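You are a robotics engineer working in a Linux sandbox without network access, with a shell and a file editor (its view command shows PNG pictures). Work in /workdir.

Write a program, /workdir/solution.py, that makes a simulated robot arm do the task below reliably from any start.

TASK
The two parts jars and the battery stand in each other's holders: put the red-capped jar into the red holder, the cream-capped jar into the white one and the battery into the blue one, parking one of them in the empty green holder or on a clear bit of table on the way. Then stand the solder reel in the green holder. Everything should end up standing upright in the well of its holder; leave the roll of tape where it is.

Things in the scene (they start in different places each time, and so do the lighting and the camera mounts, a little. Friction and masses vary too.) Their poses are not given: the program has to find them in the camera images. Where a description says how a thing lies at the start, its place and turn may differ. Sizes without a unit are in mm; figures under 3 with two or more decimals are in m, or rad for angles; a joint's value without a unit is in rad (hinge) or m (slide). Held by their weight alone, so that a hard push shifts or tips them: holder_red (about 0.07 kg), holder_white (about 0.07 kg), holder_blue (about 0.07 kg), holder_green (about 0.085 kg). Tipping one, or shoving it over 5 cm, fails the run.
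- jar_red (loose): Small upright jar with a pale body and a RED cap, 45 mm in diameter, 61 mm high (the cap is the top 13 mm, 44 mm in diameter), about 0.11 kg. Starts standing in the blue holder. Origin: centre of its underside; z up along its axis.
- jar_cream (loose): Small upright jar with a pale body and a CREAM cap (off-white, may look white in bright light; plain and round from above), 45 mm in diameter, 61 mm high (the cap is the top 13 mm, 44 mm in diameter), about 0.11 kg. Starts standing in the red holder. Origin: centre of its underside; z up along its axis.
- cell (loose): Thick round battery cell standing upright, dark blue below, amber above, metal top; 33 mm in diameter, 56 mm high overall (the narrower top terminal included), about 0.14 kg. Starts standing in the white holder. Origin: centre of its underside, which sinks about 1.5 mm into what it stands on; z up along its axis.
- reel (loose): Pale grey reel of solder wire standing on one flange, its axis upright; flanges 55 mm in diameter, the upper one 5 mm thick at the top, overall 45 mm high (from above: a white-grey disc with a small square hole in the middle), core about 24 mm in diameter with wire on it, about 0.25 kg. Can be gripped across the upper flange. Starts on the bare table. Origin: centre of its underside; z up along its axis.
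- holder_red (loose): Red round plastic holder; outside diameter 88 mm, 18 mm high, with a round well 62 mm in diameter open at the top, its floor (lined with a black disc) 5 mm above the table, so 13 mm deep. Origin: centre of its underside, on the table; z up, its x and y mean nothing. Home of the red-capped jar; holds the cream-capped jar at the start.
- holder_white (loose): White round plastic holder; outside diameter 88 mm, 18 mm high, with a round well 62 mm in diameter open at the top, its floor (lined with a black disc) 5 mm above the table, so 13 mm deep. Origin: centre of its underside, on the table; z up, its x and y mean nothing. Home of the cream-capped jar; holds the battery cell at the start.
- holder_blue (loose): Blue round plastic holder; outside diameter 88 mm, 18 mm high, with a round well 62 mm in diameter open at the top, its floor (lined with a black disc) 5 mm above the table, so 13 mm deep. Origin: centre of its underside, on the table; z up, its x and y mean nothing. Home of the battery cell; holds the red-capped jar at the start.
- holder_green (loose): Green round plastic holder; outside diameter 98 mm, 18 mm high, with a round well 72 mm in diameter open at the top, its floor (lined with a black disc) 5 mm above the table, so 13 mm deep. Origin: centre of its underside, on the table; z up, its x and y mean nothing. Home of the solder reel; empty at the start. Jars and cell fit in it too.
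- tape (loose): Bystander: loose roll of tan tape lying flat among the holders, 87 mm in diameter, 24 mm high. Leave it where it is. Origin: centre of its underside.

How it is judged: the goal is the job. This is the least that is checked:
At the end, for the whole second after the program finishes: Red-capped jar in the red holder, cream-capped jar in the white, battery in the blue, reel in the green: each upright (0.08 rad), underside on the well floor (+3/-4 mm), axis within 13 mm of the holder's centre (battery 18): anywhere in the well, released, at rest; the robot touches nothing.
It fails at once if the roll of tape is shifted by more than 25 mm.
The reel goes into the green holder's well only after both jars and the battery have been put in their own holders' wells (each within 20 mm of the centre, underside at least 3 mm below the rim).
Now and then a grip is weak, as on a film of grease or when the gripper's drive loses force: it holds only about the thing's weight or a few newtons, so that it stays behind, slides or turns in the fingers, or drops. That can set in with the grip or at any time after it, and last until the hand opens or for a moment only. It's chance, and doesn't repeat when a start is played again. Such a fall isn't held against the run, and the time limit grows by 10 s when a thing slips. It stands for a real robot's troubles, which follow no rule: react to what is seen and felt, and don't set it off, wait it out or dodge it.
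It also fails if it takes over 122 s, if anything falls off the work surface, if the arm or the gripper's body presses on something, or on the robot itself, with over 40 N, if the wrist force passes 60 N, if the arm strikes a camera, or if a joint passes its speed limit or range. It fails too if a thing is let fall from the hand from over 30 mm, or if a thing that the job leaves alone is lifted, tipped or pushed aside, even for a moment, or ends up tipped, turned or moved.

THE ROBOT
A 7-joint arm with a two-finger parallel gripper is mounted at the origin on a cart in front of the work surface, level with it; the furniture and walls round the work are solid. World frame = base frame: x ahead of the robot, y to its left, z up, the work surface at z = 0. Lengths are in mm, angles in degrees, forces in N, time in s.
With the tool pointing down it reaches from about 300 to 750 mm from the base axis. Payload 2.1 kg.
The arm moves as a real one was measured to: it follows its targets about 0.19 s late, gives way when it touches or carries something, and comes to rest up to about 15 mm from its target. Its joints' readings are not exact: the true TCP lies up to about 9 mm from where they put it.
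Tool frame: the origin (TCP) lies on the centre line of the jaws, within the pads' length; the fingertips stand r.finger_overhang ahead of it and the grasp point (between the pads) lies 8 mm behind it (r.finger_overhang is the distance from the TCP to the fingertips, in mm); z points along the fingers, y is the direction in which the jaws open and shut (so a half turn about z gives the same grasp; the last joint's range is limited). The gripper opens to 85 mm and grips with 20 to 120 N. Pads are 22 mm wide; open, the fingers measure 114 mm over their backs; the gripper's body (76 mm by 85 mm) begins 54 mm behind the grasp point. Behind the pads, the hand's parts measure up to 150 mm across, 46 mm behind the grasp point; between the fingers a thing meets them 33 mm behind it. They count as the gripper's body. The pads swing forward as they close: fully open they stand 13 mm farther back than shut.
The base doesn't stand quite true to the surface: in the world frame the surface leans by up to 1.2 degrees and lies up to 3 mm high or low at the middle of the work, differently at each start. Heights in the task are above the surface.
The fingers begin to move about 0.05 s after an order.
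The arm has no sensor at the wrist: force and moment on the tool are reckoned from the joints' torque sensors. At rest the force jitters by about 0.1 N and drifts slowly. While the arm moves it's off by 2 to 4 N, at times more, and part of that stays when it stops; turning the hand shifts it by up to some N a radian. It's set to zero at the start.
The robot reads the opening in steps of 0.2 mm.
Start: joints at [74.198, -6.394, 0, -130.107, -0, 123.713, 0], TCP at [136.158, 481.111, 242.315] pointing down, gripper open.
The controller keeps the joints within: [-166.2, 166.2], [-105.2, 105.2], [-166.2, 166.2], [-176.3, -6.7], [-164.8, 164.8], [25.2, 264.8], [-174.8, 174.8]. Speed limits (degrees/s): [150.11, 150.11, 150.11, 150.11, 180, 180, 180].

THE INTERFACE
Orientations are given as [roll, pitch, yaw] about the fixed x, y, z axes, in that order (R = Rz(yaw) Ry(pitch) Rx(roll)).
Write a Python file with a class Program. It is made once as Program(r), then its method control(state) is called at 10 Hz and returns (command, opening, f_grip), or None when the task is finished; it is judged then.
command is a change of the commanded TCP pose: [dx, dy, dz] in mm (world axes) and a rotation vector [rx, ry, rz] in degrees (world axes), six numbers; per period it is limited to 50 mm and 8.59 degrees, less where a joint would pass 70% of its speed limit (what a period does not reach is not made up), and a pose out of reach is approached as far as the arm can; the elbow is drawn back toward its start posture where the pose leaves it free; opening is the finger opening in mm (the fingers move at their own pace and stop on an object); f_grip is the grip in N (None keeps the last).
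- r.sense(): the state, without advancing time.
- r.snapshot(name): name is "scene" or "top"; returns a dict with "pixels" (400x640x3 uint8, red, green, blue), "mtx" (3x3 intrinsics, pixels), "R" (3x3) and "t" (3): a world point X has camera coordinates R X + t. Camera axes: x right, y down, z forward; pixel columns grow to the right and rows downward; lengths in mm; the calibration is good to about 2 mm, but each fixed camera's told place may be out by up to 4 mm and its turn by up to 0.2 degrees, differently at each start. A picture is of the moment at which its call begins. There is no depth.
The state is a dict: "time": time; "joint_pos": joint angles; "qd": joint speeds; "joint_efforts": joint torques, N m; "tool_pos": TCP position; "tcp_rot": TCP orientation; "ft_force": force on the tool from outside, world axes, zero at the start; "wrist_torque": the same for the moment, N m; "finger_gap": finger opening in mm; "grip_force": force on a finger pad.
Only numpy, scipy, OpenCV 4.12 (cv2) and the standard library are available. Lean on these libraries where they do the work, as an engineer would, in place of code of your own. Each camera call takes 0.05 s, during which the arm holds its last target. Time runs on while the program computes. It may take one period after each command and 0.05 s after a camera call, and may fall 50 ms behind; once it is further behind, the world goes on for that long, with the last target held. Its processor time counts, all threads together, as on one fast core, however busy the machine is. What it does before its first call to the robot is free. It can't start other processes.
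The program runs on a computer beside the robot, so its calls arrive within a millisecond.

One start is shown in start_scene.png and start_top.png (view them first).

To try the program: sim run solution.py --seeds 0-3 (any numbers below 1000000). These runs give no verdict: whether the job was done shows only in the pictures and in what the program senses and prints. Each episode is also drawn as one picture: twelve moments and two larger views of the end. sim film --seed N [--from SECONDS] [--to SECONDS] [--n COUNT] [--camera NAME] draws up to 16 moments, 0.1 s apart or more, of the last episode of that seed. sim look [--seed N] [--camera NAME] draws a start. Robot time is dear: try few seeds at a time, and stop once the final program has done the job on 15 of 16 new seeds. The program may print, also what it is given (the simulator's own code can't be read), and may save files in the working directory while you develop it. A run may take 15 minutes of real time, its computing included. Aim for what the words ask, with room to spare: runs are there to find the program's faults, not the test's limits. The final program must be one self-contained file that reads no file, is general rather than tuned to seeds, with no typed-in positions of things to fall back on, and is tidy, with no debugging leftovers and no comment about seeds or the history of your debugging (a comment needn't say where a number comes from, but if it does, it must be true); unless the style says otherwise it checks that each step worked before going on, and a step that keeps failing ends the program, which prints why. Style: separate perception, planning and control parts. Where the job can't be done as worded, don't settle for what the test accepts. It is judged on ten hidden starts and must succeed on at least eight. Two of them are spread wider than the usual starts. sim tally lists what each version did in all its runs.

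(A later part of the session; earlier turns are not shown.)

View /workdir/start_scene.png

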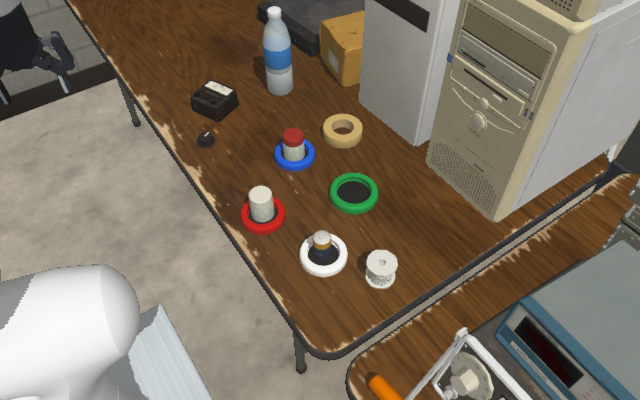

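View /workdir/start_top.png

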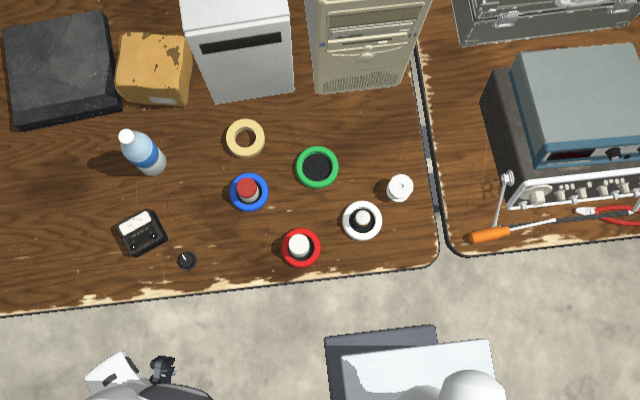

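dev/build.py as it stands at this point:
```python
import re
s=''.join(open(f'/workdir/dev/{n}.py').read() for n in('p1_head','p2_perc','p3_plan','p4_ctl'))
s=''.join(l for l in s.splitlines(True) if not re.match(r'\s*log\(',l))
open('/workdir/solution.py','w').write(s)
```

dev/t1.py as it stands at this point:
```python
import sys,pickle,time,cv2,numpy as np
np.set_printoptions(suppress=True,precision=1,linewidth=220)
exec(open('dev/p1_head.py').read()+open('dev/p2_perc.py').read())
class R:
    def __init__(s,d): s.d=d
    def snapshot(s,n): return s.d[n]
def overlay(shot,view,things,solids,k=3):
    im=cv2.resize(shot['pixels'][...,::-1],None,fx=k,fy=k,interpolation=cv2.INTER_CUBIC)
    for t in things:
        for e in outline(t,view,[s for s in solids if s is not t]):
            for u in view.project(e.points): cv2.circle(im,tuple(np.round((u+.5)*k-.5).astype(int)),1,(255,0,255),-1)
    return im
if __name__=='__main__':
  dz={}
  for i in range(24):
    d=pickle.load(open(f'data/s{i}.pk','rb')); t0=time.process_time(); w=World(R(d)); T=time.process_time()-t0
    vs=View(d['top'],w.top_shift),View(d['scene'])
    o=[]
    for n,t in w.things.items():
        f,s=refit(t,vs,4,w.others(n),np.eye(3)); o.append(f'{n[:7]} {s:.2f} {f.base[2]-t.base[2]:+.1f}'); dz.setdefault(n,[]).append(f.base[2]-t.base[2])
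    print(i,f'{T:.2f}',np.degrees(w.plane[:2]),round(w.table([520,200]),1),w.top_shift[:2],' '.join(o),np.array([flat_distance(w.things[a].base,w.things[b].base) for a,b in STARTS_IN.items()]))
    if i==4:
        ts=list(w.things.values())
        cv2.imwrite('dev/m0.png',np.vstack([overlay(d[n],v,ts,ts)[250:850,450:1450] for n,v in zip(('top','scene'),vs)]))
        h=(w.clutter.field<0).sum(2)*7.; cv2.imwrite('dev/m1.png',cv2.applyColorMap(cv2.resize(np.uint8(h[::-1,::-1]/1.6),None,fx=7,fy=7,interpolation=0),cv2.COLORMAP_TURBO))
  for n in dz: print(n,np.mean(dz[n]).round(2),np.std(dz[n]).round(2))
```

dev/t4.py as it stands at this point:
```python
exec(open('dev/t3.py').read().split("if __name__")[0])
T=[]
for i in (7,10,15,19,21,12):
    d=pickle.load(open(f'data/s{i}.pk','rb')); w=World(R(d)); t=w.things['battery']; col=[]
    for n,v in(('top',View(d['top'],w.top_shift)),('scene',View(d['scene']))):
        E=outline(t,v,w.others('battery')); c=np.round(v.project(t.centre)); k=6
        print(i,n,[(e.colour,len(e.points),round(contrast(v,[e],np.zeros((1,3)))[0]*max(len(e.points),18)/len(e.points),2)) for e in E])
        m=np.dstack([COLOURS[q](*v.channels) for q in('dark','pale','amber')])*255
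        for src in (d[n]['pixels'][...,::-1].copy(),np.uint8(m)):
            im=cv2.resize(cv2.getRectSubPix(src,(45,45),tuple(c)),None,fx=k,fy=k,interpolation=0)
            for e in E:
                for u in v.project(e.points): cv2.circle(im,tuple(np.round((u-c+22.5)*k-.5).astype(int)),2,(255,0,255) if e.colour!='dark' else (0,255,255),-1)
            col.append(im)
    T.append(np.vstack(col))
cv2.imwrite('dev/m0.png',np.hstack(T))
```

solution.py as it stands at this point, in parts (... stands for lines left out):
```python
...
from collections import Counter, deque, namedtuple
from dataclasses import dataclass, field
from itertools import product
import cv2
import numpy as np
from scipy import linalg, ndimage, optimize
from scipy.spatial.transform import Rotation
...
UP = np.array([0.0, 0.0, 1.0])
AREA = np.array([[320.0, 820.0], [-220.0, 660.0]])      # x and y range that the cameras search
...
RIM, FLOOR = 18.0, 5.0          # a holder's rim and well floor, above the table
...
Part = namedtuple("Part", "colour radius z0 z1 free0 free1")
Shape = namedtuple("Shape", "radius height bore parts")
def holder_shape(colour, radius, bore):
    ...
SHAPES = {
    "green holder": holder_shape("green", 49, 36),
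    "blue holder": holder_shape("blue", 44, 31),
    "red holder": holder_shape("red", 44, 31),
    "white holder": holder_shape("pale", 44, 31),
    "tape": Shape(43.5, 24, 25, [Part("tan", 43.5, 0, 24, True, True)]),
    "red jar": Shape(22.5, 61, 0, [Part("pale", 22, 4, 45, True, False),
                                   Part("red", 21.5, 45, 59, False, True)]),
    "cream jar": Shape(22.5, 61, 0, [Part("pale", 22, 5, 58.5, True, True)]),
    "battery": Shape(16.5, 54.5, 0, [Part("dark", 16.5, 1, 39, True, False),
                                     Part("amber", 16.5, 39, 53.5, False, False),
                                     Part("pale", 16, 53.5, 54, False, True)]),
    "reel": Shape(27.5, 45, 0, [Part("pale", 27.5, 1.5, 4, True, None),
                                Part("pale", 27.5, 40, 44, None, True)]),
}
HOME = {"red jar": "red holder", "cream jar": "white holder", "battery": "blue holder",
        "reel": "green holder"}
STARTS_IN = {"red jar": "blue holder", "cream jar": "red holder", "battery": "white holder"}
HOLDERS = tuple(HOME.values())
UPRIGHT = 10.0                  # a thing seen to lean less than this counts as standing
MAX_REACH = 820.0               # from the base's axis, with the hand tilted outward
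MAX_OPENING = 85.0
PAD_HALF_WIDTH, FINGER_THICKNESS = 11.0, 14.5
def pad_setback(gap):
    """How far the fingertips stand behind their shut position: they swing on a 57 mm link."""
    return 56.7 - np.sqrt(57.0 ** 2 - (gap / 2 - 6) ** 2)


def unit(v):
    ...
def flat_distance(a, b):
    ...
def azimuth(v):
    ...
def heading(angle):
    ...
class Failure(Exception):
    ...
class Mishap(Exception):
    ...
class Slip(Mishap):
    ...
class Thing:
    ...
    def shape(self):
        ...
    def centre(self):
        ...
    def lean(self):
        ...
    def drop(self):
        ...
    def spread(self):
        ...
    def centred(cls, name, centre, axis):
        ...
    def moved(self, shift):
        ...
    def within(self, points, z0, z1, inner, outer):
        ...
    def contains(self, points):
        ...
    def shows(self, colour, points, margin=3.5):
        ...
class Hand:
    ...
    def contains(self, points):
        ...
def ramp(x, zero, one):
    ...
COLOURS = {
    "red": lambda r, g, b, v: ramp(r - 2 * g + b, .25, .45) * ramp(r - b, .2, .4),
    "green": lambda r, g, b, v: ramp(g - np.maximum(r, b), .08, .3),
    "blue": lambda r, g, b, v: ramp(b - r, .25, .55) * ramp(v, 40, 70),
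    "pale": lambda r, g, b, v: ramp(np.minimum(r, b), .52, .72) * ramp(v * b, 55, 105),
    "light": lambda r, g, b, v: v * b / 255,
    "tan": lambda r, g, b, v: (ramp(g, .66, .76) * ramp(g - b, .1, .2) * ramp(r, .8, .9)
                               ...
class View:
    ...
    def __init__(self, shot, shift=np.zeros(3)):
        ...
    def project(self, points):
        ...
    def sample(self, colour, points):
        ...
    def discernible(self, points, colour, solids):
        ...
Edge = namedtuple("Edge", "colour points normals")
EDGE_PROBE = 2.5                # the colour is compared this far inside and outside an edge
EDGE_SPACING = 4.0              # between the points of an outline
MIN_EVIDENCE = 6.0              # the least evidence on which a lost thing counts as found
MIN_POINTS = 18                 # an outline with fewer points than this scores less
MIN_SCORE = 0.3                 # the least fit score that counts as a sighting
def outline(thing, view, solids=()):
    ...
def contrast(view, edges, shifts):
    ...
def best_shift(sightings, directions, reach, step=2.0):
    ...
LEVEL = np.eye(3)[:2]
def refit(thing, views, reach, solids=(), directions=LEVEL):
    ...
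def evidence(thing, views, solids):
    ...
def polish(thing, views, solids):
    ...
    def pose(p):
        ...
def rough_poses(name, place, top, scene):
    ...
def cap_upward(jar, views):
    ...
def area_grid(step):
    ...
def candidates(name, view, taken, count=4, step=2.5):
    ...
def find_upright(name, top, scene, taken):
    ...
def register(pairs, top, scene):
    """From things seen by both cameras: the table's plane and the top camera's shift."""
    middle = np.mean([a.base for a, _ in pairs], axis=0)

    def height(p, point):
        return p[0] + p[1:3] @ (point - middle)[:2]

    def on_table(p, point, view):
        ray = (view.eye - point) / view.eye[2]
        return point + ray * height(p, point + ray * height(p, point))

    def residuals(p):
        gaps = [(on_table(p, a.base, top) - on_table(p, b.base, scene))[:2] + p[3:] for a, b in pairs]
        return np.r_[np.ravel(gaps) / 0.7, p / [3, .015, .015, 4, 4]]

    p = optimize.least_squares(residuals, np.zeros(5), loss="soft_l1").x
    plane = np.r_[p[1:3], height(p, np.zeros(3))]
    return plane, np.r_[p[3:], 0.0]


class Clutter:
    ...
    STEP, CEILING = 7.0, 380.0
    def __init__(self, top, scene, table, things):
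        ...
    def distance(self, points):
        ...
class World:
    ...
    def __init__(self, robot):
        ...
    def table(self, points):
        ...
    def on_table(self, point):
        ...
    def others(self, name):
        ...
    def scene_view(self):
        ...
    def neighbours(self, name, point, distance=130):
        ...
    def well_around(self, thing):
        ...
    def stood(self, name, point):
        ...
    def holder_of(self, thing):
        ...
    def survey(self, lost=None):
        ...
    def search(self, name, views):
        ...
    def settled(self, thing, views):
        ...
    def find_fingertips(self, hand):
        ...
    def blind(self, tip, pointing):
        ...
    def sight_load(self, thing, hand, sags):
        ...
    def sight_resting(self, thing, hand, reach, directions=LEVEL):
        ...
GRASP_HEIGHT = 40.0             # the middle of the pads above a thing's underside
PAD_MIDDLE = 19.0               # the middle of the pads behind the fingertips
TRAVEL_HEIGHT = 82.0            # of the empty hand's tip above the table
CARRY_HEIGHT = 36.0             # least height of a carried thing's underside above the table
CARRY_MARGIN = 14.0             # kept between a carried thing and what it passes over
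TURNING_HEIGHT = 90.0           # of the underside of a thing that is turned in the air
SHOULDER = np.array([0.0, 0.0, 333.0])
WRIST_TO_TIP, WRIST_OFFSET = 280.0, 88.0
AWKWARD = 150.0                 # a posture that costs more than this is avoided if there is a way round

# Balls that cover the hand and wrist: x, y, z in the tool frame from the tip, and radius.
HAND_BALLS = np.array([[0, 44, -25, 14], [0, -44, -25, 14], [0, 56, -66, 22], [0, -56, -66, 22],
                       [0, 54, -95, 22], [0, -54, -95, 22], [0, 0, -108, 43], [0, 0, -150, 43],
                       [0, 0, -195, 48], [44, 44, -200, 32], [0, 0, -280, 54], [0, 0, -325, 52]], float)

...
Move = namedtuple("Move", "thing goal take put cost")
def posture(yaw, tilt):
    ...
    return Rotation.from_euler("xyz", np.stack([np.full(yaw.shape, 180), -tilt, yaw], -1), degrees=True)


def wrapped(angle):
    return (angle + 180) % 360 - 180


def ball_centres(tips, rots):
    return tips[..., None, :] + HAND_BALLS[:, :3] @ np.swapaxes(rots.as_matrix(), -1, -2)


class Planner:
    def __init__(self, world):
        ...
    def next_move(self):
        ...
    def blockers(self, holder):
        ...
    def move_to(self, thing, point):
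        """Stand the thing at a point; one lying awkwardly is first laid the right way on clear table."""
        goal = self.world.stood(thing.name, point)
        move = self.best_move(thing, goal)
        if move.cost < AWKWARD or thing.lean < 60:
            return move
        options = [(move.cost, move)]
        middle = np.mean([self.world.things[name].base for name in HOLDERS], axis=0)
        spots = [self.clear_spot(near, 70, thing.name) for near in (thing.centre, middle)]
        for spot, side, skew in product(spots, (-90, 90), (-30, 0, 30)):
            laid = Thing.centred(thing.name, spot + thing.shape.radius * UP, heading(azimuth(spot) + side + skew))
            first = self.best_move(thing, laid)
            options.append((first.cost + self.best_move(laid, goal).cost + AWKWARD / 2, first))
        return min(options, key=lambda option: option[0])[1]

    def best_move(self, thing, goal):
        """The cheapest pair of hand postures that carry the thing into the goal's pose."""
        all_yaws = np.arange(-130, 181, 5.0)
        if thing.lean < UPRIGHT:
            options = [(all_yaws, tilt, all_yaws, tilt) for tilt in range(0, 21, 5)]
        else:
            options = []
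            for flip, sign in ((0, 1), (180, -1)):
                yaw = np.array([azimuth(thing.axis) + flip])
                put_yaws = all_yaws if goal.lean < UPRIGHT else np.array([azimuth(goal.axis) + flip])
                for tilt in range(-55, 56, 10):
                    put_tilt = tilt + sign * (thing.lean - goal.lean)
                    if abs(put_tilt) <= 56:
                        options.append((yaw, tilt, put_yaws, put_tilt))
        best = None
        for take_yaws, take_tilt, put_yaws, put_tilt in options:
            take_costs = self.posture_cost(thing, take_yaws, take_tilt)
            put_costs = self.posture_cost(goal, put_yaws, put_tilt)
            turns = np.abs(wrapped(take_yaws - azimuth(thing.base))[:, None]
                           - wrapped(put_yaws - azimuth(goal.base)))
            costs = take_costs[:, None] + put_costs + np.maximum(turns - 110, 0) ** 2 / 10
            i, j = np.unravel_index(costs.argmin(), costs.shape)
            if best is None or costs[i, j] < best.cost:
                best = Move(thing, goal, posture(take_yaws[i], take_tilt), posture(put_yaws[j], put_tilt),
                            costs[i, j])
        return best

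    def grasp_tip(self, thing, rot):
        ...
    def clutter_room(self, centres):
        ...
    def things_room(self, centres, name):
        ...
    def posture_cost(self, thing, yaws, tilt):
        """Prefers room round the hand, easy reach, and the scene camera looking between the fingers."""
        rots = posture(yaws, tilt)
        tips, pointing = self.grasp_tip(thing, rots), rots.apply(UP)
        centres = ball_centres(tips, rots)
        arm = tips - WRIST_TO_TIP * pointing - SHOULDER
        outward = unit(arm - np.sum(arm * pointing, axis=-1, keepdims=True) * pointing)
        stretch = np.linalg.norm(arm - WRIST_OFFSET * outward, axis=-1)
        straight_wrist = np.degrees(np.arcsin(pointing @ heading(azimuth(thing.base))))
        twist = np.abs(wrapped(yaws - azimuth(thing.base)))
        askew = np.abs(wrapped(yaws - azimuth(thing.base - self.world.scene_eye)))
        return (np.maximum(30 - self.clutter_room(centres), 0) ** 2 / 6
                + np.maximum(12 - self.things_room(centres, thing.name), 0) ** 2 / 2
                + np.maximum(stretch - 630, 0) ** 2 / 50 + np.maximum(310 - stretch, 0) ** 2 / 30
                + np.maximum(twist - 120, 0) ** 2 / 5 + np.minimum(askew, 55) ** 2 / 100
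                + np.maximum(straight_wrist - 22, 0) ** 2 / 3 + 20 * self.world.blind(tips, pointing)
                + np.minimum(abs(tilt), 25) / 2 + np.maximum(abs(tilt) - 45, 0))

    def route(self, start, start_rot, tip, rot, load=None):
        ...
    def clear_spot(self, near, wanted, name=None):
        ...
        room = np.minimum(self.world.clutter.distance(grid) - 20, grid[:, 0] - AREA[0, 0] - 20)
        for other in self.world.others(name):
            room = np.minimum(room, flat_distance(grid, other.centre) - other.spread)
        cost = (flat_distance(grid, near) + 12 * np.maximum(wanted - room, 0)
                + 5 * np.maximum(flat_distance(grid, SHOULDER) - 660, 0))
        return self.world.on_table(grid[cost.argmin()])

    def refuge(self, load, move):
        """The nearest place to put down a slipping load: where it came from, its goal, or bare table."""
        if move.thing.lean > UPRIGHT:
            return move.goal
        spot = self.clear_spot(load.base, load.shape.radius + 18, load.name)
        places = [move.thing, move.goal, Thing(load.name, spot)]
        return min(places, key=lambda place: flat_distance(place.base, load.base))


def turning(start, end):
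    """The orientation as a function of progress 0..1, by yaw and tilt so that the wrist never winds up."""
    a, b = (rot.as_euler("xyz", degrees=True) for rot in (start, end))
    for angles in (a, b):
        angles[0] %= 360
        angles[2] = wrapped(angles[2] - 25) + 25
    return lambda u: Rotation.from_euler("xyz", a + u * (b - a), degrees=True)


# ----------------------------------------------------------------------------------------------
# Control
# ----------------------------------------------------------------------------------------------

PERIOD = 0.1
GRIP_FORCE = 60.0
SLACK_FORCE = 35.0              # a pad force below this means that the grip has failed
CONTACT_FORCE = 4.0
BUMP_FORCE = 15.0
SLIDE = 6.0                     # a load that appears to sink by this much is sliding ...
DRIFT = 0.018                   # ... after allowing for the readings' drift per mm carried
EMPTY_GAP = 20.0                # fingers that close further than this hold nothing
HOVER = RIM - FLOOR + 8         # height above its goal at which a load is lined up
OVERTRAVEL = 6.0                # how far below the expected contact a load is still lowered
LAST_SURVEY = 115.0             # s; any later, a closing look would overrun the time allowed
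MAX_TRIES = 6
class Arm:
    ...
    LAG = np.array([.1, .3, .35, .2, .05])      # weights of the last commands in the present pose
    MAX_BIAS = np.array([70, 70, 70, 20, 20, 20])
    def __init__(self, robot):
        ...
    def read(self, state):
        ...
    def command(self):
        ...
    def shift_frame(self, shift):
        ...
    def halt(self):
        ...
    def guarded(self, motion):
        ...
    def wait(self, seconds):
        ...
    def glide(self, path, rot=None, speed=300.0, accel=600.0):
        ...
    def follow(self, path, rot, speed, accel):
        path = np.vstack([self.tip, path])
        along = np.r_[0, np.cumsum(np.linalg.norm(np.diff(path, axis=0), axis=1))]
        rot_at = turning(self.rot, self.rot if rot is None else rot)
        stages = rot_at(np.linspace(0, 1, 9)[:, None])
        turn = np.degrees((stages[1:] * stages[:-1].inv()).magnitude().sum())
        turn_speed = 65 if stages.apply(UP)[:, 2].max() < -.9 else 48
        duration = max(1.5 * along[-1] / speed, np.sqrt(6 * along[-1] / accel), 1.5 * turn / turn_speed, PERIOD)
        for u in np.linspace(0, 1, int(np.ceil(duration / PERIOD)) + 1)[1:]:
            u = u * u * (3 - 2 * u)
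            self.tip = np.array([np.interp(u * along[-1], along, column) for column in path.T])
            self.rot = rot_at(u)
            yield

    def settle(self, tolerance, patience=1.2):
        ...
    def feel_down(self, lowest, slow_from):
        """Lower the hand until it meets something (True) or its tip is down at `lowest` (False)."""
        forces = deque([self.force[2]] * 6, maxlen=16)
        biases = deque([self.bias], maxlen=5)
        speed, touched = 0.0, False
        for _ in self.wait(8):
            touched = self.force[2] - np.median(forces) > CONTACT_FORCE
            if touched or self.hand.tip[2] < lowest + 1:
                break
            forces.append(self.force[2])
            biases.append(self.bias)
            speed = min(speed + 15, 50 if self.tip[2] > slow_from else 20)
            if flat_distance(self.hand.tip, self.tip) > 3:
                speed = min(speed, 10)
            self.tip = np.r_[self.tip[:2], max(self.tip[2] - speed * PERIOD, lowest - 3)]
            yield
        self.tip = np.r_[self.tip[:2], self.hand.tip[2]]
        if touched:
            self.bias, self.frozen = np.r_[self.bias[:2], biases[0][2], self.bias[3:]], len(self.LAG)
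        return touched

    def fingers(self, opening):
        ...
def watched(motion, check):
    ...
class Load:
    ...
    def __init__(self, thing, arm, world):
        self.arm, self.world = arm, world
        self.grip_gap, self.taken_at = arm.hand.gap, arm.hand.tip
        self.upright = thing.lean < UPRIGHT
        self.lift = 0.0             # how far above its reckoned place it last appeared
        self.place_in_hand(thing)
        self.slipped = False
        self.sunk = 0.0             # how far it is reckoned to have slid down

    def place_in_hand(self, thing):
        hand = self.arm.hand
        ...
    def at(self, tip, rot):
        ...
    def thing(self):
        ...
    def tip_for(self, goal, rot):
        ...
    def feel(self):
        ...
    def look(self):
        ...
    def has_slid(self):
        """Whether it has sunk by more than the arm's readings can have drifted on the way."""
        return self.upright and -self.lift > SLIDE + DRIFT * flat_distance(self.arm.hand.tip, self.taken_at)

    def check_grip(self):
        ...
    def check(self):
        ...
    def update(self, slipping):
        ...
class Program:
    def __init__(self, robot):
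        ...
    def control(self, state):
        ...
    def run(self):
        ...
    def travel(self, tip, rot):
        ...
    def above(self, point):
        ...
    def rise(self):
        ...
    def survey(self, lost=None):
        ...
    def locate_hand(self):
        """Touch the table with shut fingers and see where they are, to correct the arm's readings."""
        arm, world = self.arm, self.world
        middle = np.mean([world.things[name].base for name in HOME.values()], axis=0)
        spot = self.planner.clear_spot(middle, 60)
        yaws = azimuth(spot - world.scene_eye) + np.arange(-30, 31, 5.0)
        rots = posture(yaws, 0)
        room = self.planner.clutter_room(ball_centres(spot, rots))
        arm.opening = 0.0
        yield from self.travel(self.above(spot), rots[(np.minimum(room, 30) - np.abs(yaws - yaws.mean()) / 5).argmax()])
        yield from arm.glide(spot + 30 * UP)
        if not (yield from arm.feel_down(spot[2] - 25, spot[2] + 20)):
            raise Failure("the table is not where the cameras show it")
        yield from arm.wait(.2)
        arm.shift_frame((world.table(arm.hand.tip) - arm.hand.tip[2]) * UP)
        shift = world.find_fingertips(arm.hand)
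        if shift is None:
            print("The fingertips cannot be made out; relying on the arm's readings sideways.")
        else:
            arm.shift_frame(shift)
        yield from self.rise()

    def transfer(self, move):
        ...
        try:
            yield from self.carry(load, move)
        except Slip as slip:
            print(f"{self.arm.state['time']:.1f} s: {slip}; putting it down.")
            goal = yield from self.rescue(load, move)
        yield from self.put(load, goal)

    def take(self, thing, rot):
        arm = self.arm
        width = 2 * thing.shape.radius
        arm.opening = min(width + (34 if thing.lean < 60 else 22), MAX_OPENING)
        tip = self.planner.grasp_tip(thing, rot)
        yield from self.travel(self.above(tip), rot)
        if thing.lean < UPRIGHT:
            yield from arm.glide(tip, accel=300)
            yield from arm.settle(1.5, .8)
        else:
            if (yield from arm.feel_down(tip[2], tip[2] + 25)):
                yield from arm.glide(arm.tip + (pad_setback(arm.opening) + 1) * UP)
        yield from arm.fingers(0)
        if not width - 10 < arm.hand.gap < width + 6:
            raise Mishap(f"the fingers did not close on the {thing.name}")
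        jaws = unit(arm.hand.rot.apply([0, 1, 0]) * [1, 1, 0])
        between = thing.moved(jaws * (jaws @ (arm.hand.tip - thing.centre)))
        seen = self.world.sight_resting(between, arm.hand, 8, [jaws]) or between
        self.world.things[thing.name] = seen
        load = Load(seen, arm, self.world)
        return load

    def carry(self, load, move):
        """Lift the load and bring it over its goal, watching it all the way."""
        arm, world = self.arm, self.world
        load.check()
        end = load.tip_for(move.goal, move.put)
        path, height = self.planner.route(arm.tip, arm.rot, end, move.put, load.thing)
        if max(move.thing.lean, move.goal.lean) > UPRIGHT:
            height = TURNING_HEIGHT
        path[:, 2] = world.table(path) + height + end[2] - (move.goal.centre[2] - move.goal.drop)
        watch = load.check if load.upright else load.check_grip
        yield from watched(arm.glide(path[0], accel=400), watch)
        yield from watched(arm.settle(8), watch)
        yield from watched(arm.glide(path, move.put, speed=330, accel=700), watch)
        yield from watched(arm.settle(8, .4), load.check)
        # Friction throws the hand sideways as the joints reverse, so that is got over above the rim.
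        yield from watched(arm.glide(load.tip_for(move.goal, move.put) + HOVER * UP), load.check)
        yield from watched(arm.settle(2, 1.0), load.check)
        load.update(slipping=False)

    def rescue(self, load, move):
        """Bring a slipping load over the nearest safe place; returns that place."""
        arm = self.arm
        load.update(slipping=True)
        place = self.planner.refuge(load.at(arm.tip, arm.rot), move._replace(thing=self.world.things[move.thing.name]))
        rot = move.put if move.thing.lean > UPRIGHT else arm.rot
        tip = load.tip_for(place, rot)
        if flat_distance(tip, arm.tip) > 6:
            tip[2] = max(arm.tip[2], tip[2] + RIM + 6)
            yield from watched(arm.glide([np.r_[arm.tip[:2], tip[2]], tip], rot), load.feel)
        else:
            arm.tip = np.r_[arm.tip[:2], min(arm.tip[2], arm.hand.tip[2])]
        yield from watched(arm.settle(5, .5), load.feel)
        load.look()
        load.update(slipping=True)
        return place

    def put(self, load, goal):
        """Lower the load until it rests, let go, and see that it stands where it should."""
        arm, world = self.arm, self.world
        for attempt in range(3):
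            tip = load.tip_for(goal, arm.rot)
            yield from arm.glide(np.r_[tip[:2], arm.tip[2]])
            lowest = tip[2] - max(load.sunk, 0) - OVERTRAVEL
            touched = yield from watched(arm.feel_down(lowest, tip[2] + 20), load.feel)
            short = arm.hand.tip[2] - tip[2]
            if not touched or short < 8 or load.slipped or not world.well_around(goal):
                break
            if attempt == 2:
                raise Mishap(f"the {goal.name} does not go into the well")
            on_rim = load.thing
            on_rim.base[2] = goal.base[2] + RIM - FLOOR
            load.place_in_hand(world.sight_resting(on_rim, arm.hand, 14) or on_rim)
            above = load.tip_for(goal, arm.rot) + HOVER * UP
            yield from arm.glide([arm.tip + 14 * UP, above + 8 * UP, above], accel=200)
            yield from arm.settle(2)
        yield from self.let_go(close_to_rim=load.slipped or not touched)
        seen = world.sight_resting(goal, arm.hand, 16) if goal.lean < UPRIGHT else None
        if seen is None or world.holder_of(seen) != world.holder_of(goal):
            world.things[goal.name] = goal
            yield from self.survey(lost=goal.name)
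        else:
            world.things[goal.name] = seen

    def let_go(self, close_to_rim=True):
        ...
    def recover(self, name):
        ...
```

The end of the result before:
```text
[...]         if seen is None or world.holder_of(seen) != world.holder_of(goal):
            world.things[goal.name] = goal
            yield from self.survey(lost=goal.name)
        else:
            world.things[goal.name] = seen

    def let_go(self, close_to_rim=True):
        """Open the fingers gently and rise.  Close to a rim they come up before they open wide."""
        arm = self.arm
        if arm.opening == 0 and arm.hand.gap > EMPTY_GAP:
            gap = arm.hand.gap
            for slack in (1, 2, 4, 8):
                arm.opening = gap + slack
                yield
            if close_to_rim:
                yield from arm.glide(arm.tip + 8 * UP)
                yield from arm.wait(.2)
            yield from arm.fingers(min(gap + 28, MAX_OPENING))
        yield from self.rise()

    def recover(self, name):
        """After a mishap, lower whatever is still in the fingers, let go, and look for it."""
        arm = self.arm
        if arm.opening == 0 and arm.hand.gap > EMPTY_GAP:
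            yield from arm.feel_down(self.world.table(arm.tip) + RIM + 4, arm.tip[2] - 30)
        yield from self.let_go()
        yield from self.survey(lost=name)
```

```bash
cd /workdir; python3 - <<'E'
s=open('dev/p1_head.py').read()
s=s.replace('"""How far the fingertips stand behind their shut position: they swing on a 57 mm link."""','"""How far the fingertips stand behind their shut position: an arc, 13 mm deep at full opening."""')
open('dev/p1_head.py','w').write(s)
s=open('dev/p3_plan.py').read()
a=s.index("    def refuge(");b=s.index("def turning(")
s=s[:a]+'''    def refuge(self, load, rot, move):
        """The nearest place to put down a slipping load, and the hand's posture there."""
        places = [(move.goal, move.put)]
        if move.thing.lean < UPRIGHT:
            spot = self.clear_spot(load.base, load.shape.radius + 18, load.name)
            places += [(self.world.things[load.name], move.take), (Thing(load.name, spot), rot)]
        return min(places, key=lambda place: flat_distance(place[0].base, load.base))

    def touch_pose(self):
        """A bare spot amid the holders at which the scene camera sees the shut fingers side by side."""
        spot = self.clear_spot(self.middle(), 60)
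        turns = np.arange(-30, 31, 5.0)
        rots = posture(azimuth(spot - self.world.scene_eye) + turns, 0)
        room = self.clutter_room(ball_centres(spot, rots))
        return spot, rots[(np.minimum(room, 30) - np.abs(turns) / 5).argmax()]

    def middle(self):
        return np.mean([self.world.things[name].base for name in HOLDERS], axis=0)
'''
s=s.replace('''        middle = np.mean([self.world.things[name].base for name in HOLDERS], axis=0)
''','').replace("(thing.centre, middle)","(thing.centre, self.middle())")
turning='''def turning(start, end):
    """The orientation as a function of progress 0..1, by yaw and tilt so that the wrist never winds up."""
    a, b = (rot.as_euler("xyz", degrees=True) for rot in (start, end))
    for angles in (a, b):
        angles[0] %= 360
        angles[2] = wrapped(angles[2] - MID_YAW) + MID_YAW
    return lambda u: Rotation.from_euler("xyz", a + u * (b - a), degrees=True)


'''
s=s.replace("def ball_centres(",turning+"def ball_centres(")+"\n\n"
s=s.replace("AWKWARD = 150.0","MID_YAW = 25.0                  # the middle of the hand's range of yaw over the work\nAWKWARD = 150.0").replace("np.arange(-130, 181, 5.0)","MID_YAW + np.arange(-155, 156, 5.0)")
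s=s.replace('''            laid = Thing.centred(thing.name, spot + thing.shape.radius * UP, heading(azimuth(spot) + side + skew))
''','''            axis = heading(azimuth(spot) + side + skew)
            laid = Thing.centred(thing.name, spot + thing.shape.radius * UP, axis)
''')
s=s.replace('''        return (np.maximum(30 - self.clutter_room(centres), 0) ** 2 / 6
''','''        return (np.maximum(30 - self.clutter_room(centres), 0) ** 2 / 6
''')
open('dev/p3_plan.py','w').write(s)
s=open('dev/p4_ctl.py').read()
a=s.index("        middle = np.mean");b=s.index("        yield from arm.glide(spot + 30")
s=s[:a]+'''        spot, rot = self.planner.touch_pose()
        arm.opening = 0.0
        yield from self.travel(self.above(spot), rot)
'''+s[b:]
a=s.index("        place = self.planner.refuge(");b=s.index("        tip = load.tip_for(place, rot)")
s=s[:a]+"        place, rot = self.planner.refuge(load.at(arm.tip, arm.rot), arm.rot, move)\n"+s[b:]
s=s.replace('''        if flat_distance(tip, arm.tip) > 6:
''','''        if flat_distance(tip, arm.tip) > 6 or not load.upright:
''')
s=s.replace('''        else:
            if (yield from arm.feel_down(tip[2], tip[2] + 25)):
                yield from arm.glide(arm.tip + (pad_setback(arm.opening) + 1) * UP)
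''','''        elif (yield from arm.feel_down(tip[2], tip[2] + 25)):
            yield from arm.glide(arm.tip + (pad_setback(arm.opening) + 1) * UP)
''')
s=s.replace("width - 10 < arm","width - 13 < arm")
s=s.replace('''    def take(self, thing, rot):
''','''    def take(self, thing, rot):
        """Grip a thing and see where it then is; returns it as a load."""
''')
a=s.index("        load = Load(seen");b=s.index("    def carry(")
s=s[:a]+"        return Load(seen, arm, self.world)\n\n"+s[b:]
s=s.replace('''        self.place_in_hand(thing)
        self.slipped = False
        self.sunk = 0.0             # how far it is reckoned to have slid down
''','''        self.sunk = 0.0             # how far it is reckoned to have slid down
        self.slipped = False
        self.place_in_hand(thing)
''')
s=s.replace("        duration = max(1.5 * along[-1] / speed, np.sqrt(6 * along[-1] / accel), 1.5 * turn / turn_speed, PERIOD)","        duration = max(1.5 * along[-1] / speed, np.sqrt(6 * along[-1] / accel),\n                       1.5 * turn / turn_speed, PERIOD)")
s=s.replace('''        return self.upright and -self.lift > SLIDE + DRIFT * flat_distance(self.arm.hand.tip, self.taken_at)''','''        carried = flat_distance(self.arm.hand.tip, self.taken_at)
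        return self.upright and -self.lift > SLIDE + DRIFT * carried''')
s=s.replace("        if touched:\n            log(","        if touched:\n            # Take back what the bias gathered while pressing, or the hand would lurch on letting go.\n            log(")
s=s.replace('''            on_rim = load.thing
''','''            # It has stopped short, on the rim: at that known height, see where it is and aim again.
            on_rim = load.thing
''')
open('dev/p4_ctl.py','w').write(s)
E
python3 dev/build.py; awk 'length>112{print FILENAME": "FNR": "length}' solution.py; wc -l solution.py
cat > dev/t7.py <<'E'
import sys,pickle,copy; sys.path.insert(0,'.')
from solution import *
np.set_printoptions(suppress=True,precision=1,linewidth=200)
class R:
    def __init__(s,d): s.d=d
    def snapshot(s,n): return s.d[n]
rng=np.random.default_rng(0)
for label,gain in (('dark',[.65]*3),('bright',[1.3]*3),('warm',[1.08,1,.85]),('cool',[.9,1,1.12]),('green',[.94,1.06,.94])):
    bad=[];E=[]
    for i in range(24):
        d=pickle.load(open(f'data/s{i}.pk','rb')); w0=World(R(d)); e=copy.deepcopy(d)
        for n in('top','scene'): e[n]['pixels']=np.uint8(np.clip(d[n]['pixels']*np.array(gain)+rng.normal(0,3,(400,640,3)),0,255))
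        try:
            w=World(R(e)); err=max(np.linalg.norm(w.things[n].base-w0.things[n].base) for n in w.things); E.append(err)
            c=abs((w.clutter.field<0).sum()/(w0.clutter.field<0).sum()-1)
            if err>3 or c>.3: bad.append((i,round(err),round(c,1)))
        except Failure as f: bad.append((i,str(f)[12:30]))
    print(label,np.round(np.median(E),1),bad)
E
OMP_NUM_THREADS=1 OPENBLAS_NUM_THREADS=1 python3 dev/t7.py
```

```text
solution.py: 303: 116
1264 solution.py
dark 1.3 [(9, 'the white holder i')]
bright 0.6 [(4, 18, np.float64(0.0)), (5, 18, np.float64(0.0)), (12, 9, np.float64(0.1)), (15, 19, np.float64(0.0)), (22, 'the tape in the pi')]
warm 0.8 [(1, 'the white holder i'), (5, 'the white holder i'), (7, 'the white holder i'), (8, 1, np.float64(0.4)), (9, 'the white holder i'), (10, 'the white holder i'), (12, 8, np.float64(0.1)), (17, 2, np.float64(0.3)), (19, 'the white holder i')]
cool 0.8 [(13, 1, np.float64(0.3)), (15, 'the tape in the pi'), (22, 'the tape in the pi')]
green 0.7 [(0, 1, np.float64(0.4)), (7, 0, np.float64(0.3)), (10, 0, np.float64(0.3)), (13, 'the tape in the pi'), (20, 0, np.float64(0.3)), (21, 0, np.float64(0.3))]
```

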